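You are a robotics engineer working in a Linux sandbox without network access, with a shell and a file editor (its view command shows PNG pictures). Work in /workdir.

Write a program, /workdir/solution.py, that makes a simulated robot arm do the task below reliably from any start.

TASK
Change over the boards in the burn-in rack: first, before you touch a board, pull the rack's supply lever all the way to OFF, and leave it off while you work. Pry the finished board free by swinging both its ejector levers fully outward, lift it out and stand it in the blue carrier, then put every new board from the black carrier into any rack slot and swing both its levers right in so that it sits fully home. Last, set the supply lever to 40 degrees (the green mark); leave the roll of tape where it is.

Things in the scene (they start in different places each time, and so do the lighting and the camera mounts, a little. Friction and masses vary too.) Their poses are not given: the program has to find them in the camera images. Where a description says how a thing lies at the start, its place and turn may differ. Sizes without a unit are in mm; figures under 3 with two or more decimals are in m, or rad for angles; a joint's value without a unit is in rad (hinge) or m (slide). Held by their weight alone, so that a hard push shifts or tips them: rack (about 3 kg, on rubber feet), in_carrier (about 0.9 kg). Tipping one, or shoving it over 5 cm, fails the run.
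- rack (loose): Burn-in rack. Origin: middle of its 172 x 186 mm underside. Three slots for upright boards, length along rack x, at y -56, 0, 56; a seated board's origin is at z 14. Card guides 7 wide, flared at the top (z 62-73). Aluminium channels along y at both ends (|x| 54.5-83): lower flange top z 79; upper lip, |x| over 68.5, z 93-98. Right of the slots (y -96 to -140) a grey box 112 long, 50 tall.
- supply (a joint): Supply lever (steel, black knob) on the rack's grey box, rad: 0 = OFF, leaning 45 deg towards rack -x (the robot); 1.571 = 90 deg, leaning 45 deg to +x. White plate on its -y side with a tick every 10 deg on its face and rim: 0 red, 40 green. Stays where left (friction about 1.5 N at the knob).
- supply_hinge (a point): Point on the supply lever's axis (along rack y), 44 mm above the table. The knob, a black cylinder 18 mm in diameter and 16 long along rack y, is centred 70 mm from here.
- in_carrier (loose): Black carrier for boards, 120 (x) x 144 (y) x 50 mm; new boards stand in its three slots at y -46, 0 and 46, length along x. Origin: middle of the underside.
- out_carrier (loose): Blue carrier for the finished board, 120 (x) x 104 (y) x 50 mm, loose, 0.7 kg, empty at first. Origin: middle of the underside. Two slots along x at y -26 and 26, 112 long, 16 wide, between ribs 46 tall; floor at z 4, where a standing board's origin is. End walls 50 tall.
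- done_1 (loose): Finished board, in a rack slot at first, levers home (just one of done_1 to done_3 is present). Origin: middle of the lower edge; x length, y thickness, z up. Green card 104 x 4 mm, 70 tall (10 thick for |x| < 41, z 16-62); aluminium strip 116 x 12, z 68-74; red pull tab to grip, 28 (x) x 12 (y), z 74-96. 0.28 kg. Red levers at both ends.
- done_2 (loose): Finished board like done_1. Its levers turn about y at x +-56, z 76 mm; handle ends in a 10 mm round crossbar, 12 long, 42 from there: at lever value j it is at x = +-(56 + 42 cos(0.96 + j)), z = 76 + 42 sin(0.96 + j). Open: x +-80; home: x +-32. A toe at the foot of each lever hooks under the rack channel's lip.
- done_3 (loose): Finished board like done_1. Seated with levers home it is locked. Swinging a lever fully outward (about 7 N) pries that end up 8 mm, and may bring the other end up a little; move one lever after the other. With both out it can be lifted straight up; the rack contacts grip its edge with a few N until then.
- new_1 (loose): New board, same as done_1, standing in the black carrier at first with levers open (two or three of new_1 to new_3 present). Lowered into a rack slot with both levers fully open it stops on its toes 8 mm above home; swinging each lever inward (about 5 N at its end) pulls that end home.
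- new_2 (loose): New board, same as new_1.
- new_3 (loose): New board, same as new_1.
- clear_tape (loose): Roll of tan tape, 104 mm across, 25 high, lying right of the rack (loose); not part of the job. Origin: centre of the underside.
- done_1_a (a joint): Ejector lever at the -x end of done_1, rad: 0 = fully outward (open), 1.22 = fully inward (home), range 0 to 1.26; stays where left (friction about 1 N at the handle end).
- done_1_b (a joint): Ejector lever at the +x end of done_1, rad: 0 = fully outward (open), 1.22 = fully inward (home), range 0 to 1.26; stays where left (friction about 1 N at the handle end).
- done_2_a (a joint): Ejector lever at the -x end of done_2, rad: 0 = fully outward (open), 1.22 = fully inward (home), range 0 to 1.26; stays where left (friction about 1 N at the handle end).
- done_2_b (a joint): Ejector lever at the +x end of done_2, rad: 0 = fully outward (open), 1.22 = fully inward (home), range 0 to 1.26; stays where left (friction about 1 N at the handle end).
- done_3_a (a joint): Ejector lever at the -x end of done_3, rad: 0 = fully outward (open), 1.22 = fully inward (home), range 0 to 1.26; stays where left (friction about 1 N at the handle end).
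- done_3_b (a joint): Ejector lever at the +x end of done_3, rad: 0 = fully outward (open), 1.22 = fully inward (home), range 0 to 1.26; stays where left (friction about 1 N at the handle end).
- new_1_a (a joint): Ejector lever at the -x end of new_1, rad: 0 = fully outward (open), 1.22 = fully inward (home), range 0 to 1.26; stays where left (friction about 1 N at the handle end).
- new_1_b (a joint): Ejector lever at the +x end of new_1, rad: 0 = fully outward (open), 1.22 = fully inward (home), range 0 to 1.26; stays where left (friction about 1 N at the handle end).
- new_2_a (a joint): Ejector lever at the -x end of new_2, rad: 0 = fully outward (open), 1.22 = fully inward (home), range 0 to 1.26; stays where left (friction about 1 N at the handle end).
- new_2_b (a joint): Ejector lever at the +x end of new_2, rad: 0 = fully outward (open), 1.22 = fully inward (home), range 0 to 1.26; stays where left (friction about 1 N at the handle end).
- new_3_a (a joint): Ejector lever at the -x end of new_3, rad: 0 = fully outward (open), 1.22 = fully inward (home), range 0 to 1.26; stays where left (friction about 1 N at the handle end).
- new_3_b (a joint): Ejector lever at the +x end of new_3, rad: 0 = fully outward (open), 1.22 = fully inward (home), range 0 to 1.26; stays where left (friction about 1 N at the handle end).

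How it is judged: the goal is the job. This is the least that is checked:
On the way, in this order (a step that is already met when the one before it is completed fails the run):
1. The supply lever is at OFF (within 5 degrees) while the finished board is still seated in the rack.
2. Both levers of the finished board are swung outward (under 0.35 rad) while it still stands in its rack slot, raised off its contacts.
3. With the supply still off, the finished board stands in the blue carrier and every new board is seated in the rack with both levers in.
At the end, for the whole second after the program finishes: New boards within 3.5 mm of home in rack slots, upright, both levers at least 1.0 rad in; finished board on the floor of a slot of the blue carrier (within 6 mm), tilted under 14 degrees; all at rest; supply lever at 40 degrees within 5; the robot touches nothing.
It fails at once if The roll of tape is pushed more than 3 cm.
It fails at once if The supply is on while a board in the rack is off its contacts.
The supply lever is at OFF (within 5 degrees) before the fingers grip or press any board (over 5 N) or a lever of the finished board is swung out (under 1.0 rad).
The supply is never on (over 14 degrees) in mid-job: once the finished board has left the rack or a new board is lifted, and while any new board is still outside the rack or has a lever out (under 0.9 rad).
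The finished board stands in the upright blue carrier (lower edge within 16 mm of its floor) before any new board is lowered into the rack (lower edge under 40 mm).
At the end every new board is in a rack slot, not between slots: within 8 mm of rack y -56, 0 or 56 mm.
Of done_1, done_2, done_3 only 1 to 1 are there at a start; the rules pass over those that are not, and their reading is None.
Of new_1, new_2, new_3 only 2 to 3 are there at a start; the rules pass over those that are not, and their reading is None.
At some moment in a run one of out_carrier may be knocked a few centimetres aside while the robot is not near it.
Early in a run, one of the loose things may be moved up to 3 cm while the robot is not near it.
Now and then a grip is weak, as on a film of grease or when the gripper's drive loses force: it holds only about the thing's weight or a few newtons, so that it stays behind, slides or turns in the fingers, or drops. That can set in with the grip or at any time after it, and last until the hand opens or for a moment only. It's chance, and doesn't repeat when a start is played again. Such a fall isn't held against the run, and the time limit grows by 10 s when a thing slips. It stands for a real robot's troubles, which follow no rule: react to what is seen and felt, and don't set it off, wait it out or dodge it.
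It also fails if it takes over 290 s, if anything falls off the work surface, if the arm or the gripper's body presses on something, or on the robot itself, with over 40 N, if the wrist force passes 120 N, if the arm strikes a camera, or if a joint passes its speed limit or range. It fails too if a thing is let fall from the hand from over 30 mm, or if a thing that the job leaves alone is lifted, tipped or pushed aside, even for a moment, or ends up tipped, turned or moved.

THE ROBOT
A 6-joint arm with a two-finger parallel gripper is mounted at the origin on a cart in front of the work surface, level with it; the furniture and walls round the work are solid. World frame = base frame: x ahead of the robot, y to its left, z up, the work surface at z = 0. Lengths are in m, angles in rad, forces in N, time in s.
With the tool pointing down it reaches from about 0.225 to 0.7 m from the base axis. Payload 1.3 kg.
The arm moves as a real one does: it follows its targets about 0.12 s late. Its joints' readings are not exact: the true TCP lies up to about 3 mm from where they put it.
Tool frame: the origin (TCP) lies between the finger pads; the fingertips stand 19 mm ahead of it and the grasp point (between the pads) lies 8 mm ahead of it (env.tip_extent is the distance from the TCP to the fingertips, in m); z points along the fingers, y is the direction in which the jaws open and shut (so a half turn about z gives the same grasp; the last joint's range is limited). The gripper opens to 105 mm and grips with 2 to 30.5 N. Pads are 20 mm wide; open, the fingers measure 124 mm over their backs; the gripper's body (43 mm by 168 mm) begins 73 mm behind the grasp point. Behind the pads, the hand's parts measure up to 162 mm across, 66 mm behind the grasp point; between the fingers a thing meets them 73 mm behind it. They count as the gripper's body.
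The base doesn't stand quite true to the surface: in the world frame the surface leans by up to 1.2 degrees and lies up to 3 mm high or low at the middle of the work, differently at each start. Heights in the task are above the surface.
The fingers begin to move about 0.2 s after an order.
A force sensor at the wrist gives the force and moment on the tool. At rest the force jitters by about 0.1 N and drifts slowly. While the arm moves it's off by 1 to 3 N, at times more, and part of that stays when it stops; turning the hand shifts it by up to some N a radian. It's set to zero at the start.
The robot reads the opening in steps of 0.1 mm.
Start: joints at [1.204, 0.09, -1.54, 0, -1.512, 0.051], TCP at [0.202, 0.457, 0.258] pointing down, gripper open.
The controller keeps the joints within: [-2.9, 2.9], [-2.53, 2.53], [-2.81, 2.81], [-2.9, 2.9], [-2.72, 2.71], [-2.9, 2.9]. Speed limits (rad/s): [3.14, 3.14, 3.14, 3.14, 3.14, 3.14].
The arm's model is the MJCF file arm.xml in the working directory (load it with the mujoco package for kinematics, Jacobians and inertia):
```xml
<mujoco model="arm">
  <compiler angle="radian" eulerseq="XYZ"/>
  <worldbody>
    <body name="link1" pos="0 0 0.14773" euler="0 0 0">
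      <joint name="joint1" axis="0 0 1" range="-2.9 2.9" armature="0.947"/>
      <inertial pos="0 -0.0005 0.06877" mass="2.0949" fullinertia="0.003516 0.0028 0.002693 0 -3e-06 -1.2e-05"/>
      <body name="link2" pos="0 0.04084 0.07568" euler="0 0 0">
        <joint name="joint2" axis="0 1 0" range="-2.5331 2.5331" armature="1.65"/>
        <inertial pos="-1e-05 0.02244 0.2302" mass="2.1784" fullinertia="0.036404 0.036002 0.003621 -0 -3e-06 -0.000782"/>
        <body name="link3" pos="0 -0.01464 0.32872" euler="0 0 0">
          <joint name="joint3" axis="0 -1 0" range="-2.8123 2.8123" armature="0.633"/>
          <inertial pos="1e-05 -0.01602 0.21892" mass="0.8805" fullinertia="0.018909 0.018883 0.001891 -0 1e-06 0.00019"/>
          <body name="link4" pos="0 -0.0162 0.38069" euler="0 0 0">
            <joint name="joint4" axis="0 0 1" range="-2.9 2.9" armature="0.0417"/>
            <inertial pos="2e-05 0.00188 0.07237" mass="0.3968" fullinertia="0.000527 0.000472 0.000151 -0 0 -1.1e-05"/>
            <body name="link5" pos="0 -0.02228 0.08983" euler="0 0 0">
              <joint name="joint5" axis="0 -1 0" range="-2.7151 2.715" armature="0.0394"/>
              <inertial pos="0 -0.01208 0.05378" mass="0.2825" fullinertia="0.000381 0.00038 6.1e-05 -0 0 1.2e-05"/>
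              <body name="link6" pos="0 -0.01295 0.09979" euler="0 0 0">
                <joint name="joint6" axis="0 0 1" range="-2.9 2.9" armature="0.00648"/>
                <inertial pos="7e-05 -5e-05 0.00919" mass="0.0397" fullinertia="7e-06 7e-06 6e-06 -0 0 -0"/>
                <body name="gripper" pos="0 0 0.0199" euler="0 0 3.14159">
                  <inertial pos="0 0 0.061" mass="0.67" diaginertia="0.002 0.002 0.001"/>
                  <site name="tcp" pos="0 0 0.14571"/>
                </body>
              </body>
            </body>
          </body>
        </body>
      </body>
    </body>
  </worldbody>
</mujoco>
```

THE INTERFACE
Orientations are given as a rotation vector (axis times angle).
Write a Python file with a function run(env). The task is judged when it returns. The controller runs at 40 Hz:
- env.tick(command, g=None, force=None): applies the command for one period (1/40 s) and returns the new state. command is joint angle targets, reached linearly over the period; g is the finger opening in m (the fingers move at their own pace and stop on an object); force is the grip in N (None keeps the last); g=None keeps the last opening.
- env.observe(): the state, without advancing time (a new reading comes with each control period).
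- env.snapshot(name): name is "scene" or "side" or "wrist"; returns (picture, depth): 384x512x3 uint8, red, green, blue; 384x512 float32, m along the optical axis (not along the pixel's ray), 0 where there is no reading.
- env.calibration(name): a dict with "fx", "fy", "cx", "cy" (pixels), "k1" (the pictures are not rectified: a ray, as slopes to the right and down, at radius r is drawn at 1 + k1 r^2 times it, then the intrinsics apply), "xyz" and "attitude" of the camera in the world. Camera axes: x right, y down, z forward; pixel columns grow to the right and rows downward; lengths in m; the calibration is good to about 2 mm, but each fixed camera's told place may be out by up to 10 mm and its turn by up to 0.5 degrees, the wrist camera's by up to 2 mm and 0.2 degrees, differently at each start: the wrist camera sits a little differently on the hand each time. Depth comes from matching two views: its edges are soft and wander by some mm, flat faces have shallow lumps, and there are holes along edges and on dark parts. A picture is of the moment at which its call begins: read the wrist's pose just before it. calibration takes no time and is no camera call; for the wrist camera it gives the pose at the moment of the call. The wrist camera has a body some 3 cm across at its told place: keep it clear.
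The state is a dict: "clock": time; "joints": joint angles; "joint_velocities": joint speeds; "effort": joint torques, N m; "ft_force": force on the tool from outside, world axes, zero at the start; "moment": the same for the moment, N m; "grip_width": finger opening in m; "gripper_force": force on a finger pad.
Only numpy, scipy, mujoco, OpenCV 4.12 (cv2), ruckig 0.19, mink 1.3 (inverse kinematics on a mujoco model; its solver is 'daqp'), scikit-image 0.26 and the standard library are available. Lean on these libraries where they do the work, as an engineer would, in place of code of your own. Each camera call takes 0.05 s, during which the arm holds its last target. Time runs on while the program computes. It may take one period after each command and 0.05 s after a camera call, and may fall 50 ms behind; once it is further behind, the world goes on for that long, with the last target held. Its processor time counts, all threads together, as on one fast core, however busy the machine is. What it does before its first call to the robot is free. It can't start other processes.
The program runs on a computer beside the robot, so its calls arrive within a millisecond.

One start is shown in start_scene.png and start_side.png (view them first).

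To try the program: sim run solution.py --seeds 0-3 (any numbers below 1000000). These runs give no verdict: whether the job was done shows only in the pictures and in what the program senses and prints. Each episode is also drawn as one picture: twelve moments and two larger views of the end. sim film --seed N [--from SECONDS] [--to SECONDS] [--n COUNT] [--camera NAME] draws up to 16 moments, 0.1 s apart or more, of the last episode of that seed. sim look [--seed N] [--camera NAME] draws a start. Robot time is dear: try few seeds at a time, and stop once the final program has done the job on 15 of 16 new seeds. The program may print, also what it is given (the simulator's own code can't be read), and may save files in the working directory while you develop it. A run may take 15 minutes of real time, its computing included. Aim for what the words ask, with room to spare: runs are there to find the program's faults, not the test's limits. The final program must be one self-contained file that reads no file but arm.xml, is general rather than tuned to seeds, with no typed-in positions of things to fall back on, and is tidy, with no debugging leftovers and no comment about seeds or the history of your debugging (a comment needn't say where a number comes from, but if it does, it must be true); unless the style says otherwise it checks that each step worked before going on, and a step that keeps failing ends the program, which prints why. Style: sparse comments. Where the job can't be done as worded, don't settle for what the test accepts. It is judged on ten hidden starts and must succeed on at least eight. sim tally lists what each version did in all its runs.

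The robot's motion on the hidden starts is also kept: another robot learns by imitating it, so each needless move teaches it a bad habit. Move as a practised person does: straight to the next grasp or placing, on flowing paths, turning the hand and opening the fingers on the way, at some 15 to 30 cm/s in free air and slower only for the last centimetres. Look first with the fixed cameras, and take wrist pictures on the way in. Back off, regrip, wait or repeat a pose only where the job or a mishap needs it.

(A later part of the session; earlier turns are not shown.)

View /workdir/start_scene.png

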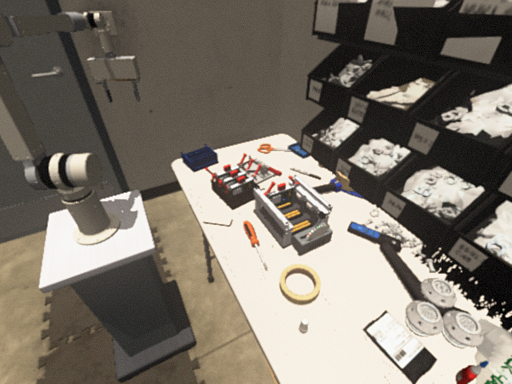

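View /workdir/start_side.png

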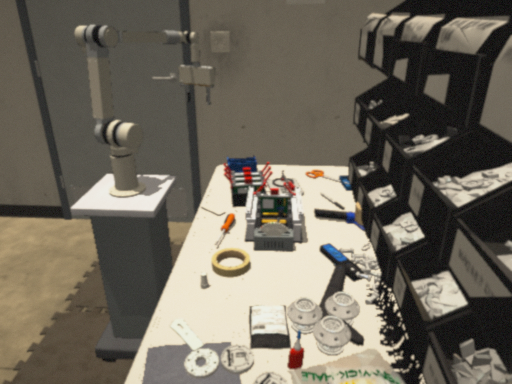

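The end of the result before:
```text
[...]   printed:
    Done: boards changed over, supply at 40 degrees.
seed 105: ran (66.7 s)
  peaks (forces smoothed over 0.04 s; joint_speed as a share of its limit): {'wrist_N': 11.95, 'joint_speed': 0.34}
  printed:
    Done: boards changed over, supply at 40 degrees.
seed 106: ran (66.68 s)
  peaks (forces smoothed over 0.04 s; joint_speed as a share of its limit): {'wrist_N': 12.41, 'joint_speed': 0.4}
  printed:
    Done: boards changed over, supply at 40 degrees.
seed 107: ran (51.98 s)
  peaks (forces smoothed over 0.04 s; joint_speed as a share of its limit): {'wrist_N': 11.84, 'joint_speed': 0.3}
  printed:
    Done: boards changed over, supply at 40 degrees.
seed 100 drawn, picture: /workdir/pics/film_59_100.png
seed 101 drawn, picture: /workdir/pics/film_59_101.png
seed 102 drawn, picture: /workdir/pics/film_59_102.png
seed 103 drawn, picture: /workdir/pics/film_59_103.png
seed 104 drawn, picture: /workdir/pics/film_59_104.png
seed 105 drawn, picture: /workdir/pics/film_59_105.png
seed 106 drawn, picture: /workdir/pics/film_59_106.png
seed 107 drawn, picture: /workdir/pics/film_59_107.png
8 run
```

```bash
cd /workdir; sim run solution.py --seeds 108-115 | grep -v drawn; python - <<'E'
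import cv2,glob,numpy as np
for name,rng in (('t',range(100,108)),('t2',range(108,116))):
    ims=[cv2.imread(glob.glob(f'pics/film_*_{s}.png')[-1])[675:] for s in rng]
    ims=[np.hstack([i[:400,:450],cv2.resize(i[140:340,790:1040],None,fx=2,fy=2,interpolation=cv2.INTER_CUBIC)]) for i in ims]
    cv2.imwrite(f'pics/{name}.png',np.vstack([np.hstack(ims[i:i+2]) for i in range(0,8,2)]))
E
```

View /workdir/pics/t.png

View /workdir/pics/t2.png

```text
seed 108: ran (53.43 s)
  peaks (forces smoothed over 0.04 s; joint_speed as a share of its limit): {'wrist_N': 10.42, 'joint_speed': 0.37}
  printed:
    Done: boards changed over, supply at 40 degrees.
seed 109: ran (67.63 s)
  peaks (forces smoothed over 0.04 s; joint_speed as a share of its limit): {'wrist_N': 11.56, 'joint_speed': 0.59}
  printed:
    Done: boards changed over, supply at 40 degrees.
seed 110: ran (69.0 s)
  peaks (forces smoothed over 0.04 s; joint_speed as a share of its limit): {'wrist_N': 14.06, 'joint_speed': 0.6}
  printed:
    Done: boards changed over, supply at 40 degrees.
seed 111: ran (65.95 s)
  peaks (forces smoothed over 0.04 s; joint_speed as a share of its limit): {'wrist_N': 13.17, 'joint_speed': 0.39}
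  printed:
    Done: boards changed over, supply at 40 degrees.
seed 112: ran (67.33 s)
  peaks (forces smoothed over 0.04 s; joint_speed as a share of its limit): {'wrist_N': 10.97, 'joint_speed': 0.63}
  printed:
    Done: boards changed over, supply at 40 degrees.
seed 113: ran (53.55 s)
  peaks (forces smoothed over 0.04 s; joint_speed as a share of its limit): {'wrist_N': 11.08, 'joint_speed': 0.35}
  printed:
    Done: boards changed over, supply at 40 degrees.
seed 114: ran (52.68 s)
  peaks (forces smoothed over 0.04 s; joint_speed as a share of its limit): {'wrist_N': 11.03, 'joint_speed': 0.28}
  printed:
    Done: boards changed over, supply at 40 degrees.
seed 115: ran (67.55 s)
  peaks (forces smoothed over 0.04 s; joint_speed as a share of its limit): {'wrist_N': 10.23, 'joint_speed': 0.62}
  printed:
    Done: boards changed over, supply at 40 degrees.
8 run
```

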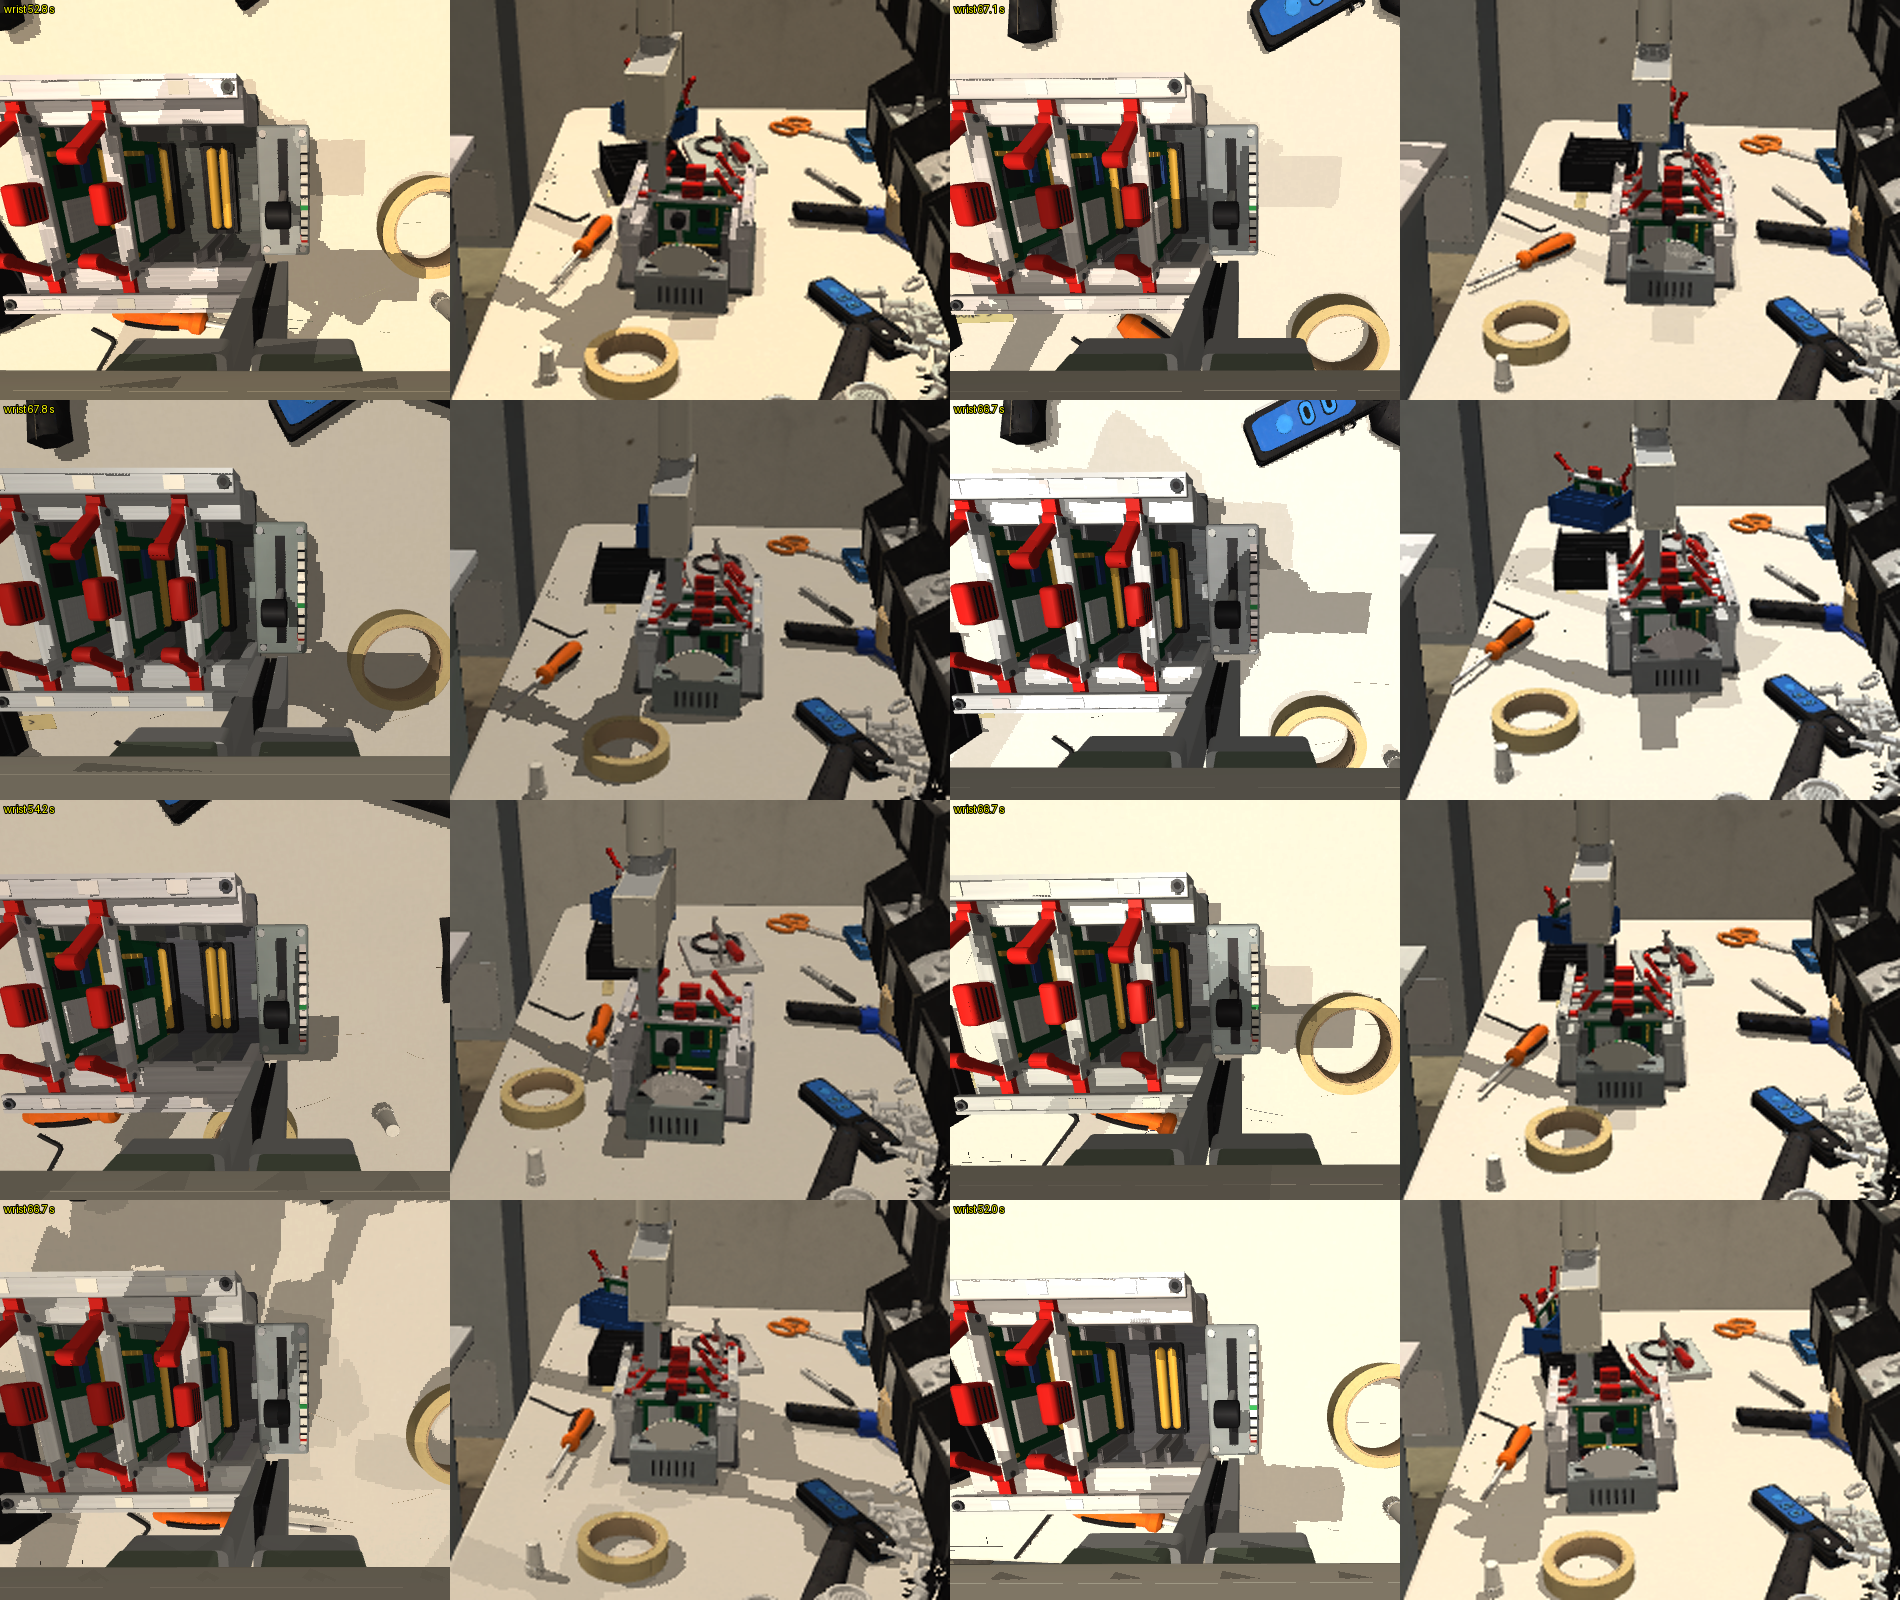

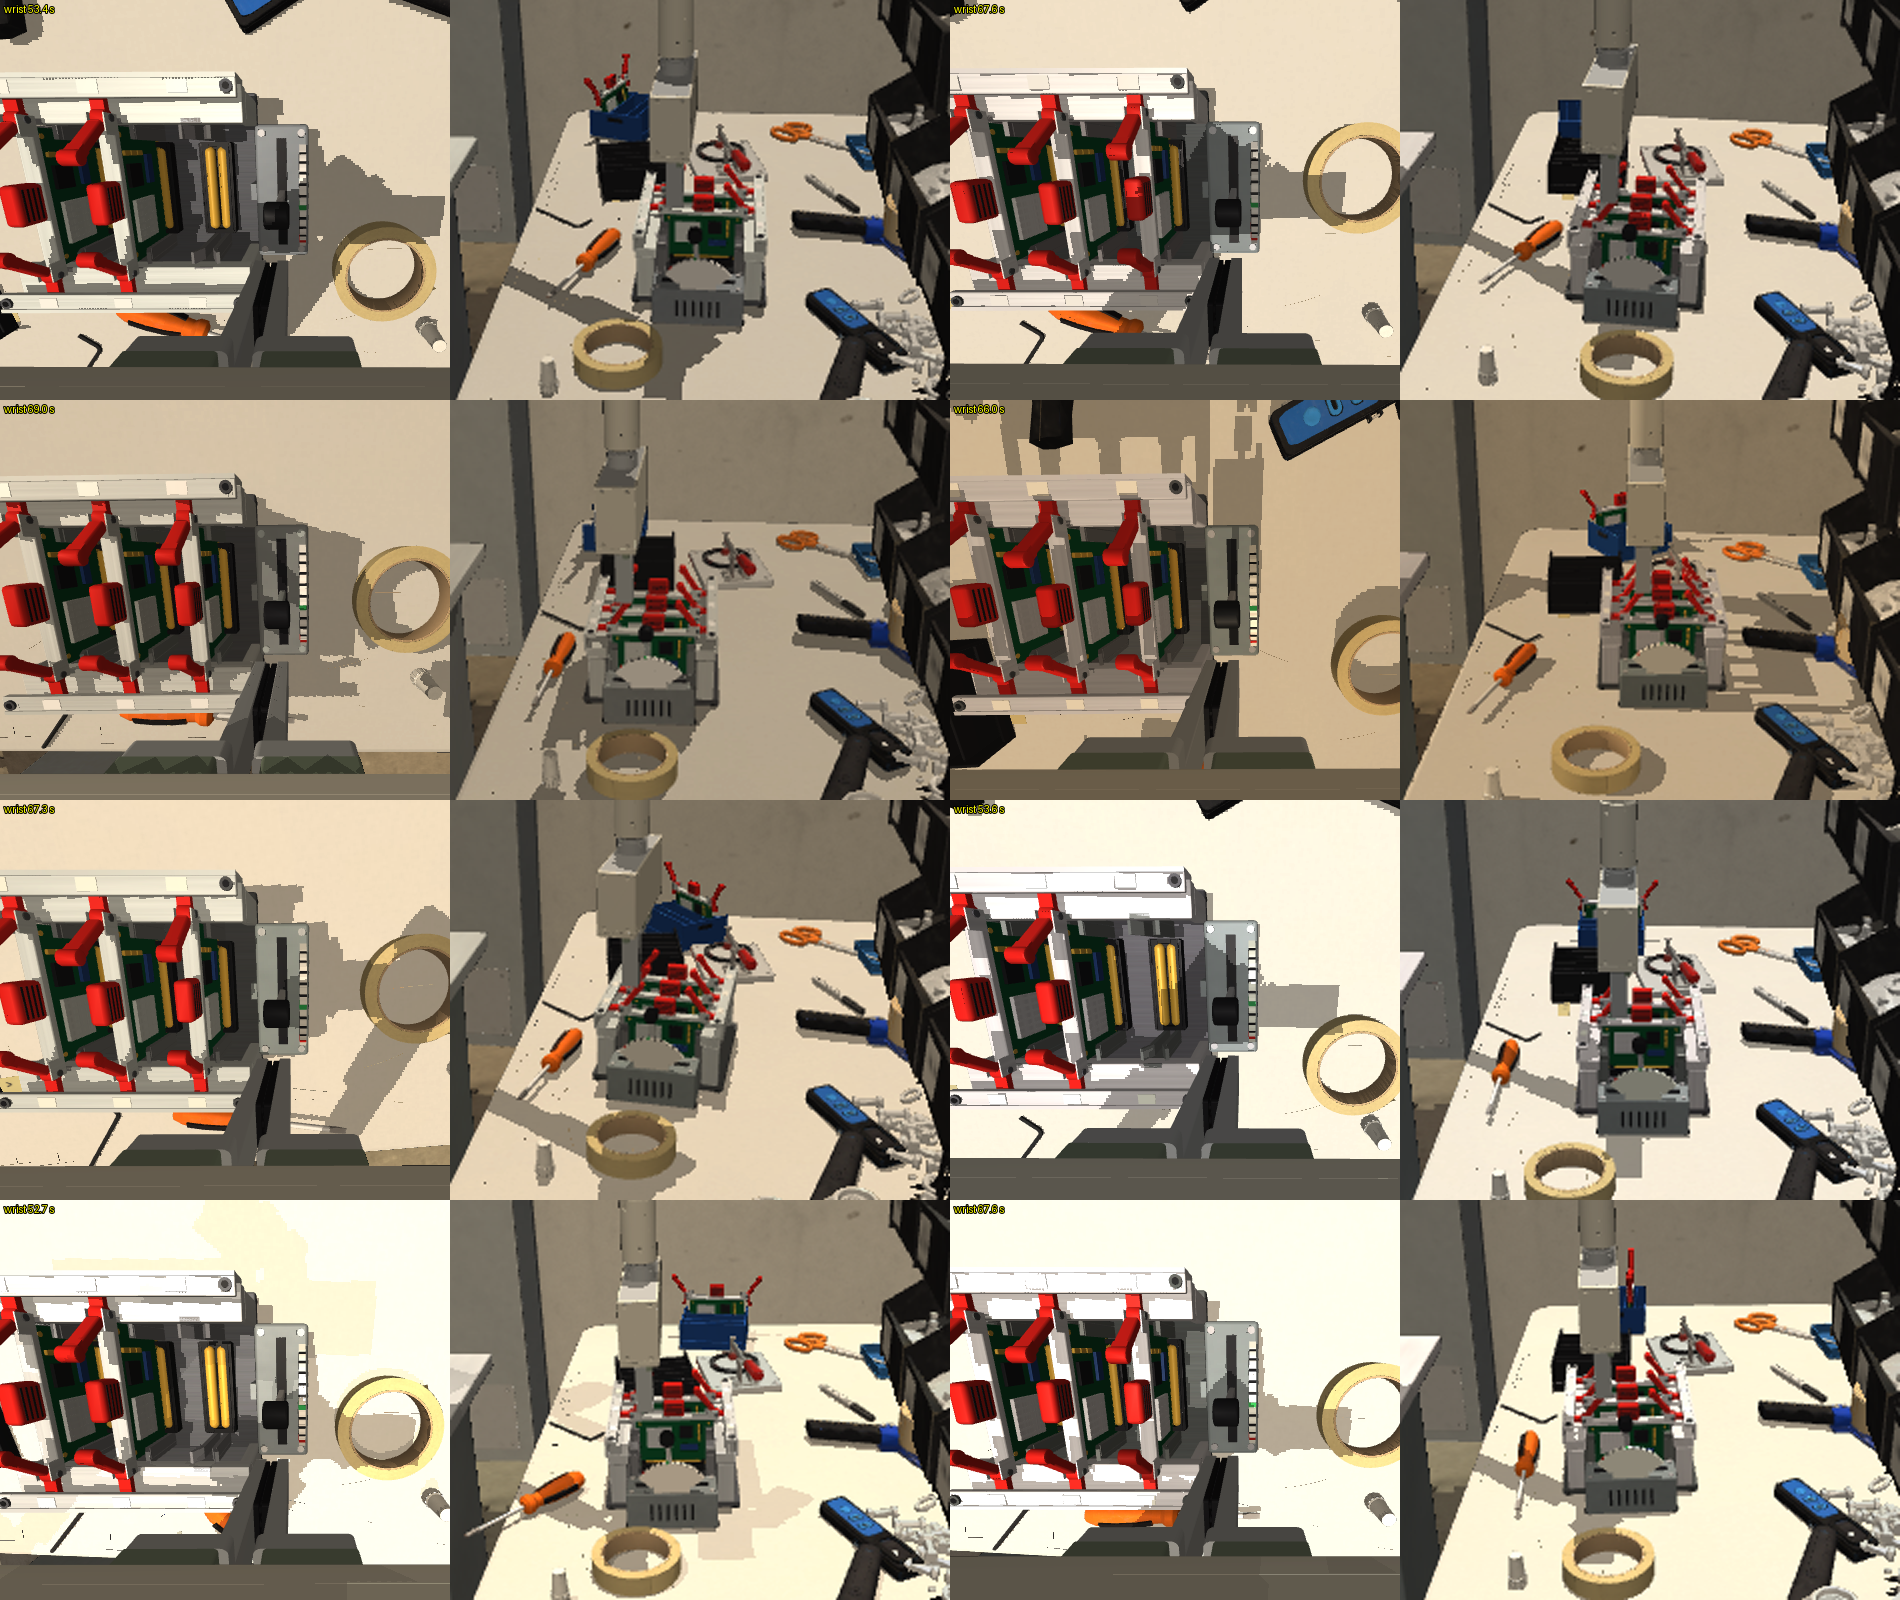

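```bash
cd /workdir; python - <<'E'
import cv2,glob,numpy as np
ims=[cv2.resize(cv2.imread(glob.glob(f'pics/film_*_{s}.png')[-1])[450+65:450+155,900+90:900+200],None,fx=4,fy=4,interpolation=cv2.INTER_CUBIC) for s in range(100,116)]
cv2.imwrite('pics/t.png',np.vstack([np.hstack(ims[i:i+4]) for i in range(0,16,4)]))
E
sim tally | tail -30; grep -n -E "print\(|seed|open\(" solution.py; wc -l solution.py
```

View /workdir/pics/t.png

```text
version 1, dev/grab.py: 4 runs, on seeds 0-3; peak wrist force 0 N, highest fall 0 mm, largest shift of a thing to be left alone 0 mm
version 2, dev/grab2.py: 1 runs, on seeds 0; peak wrist force 1 N, highest fall 0 mm, largest shift of a thing to be left alone 0 mm
version 3, dev/rec.py: 11 runs, on seeds 0-8; peak wrist force 20 N, highest fall 0 mm, largest shift of a thing to be left alone 3 mm
version 4, dev/grab3.py: 30 runs, on seeds 9-38; peak wrist force 0 N, highest fall 0 mm, largest shift of a thing to be left alone 0 mm
version 5, dev/rec.py: 4 runs, on seeds 9-12; peak wrist force 12 N, highest fall 0 mm, largest shift of a thing to be left alone 0 mm
version 6, dev/inject.py: 1 runs, on seeds 10; peak wrist force 22 N, highest fall 39 mm, largest shift of a thing to be left alone 0 mm
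version 7, solution.py as it stands: 16 runs, on seeds 100-115; peak wrist force 14 N, highest fall 0 mm, largest shift of a thing to be left alone 0 mm
592:        print("The board left the fingers: looking where it is.")
724:        print("The grip did not hold the board: letting go to take it again.")
758:            print("The board stands high: pressing it down.")
788:            print("The board did not enter its slot: aiming again.")
815:            print("The levers did not pull the board home: pressing it down and closing them again.")
859:        print("Done: boards changed over, supply at 40 degrees.")
861:        print("Stopped:", why)
861 solution.py
```

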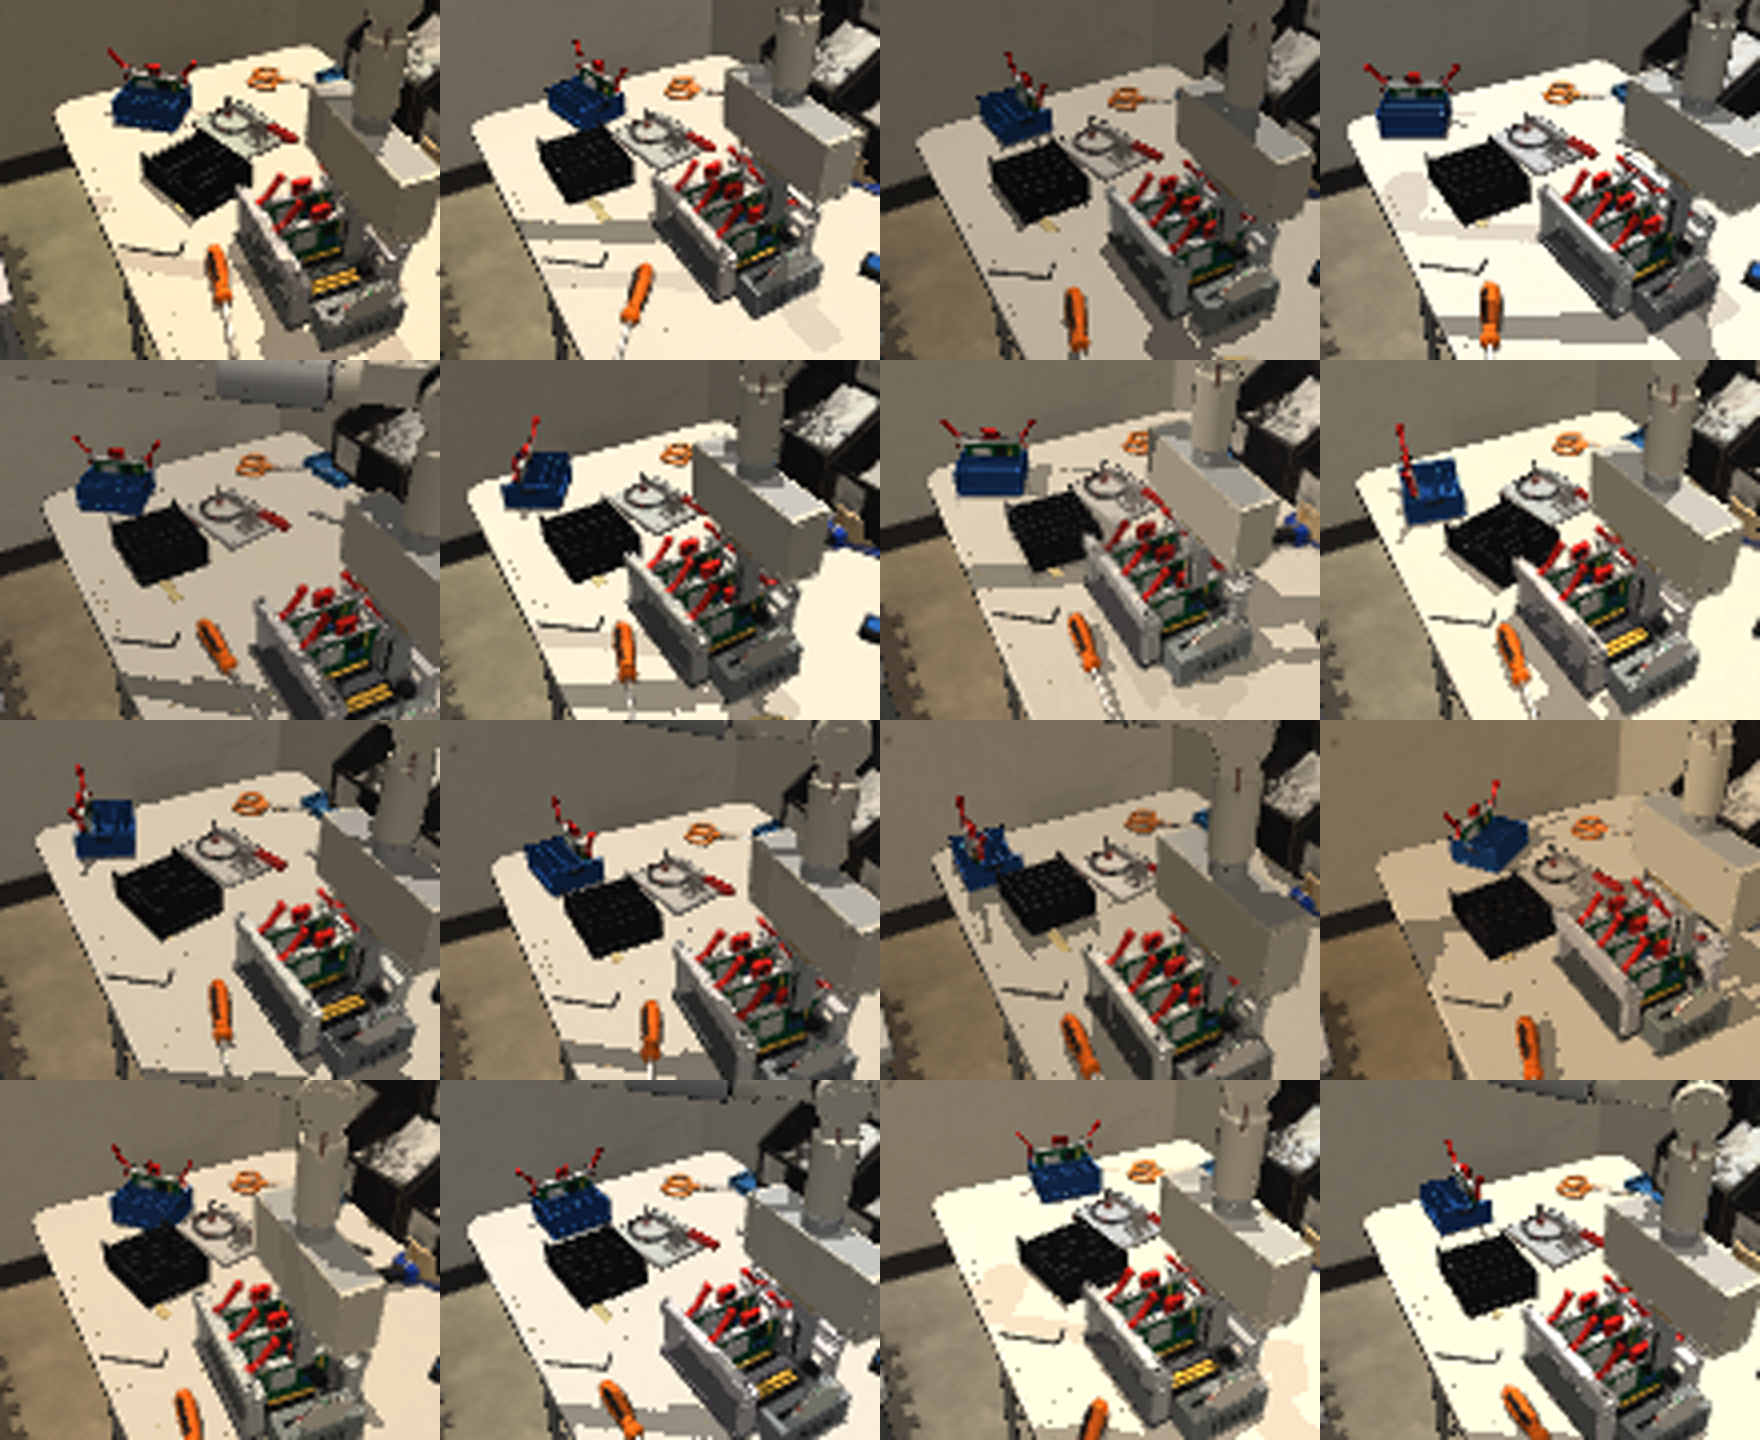

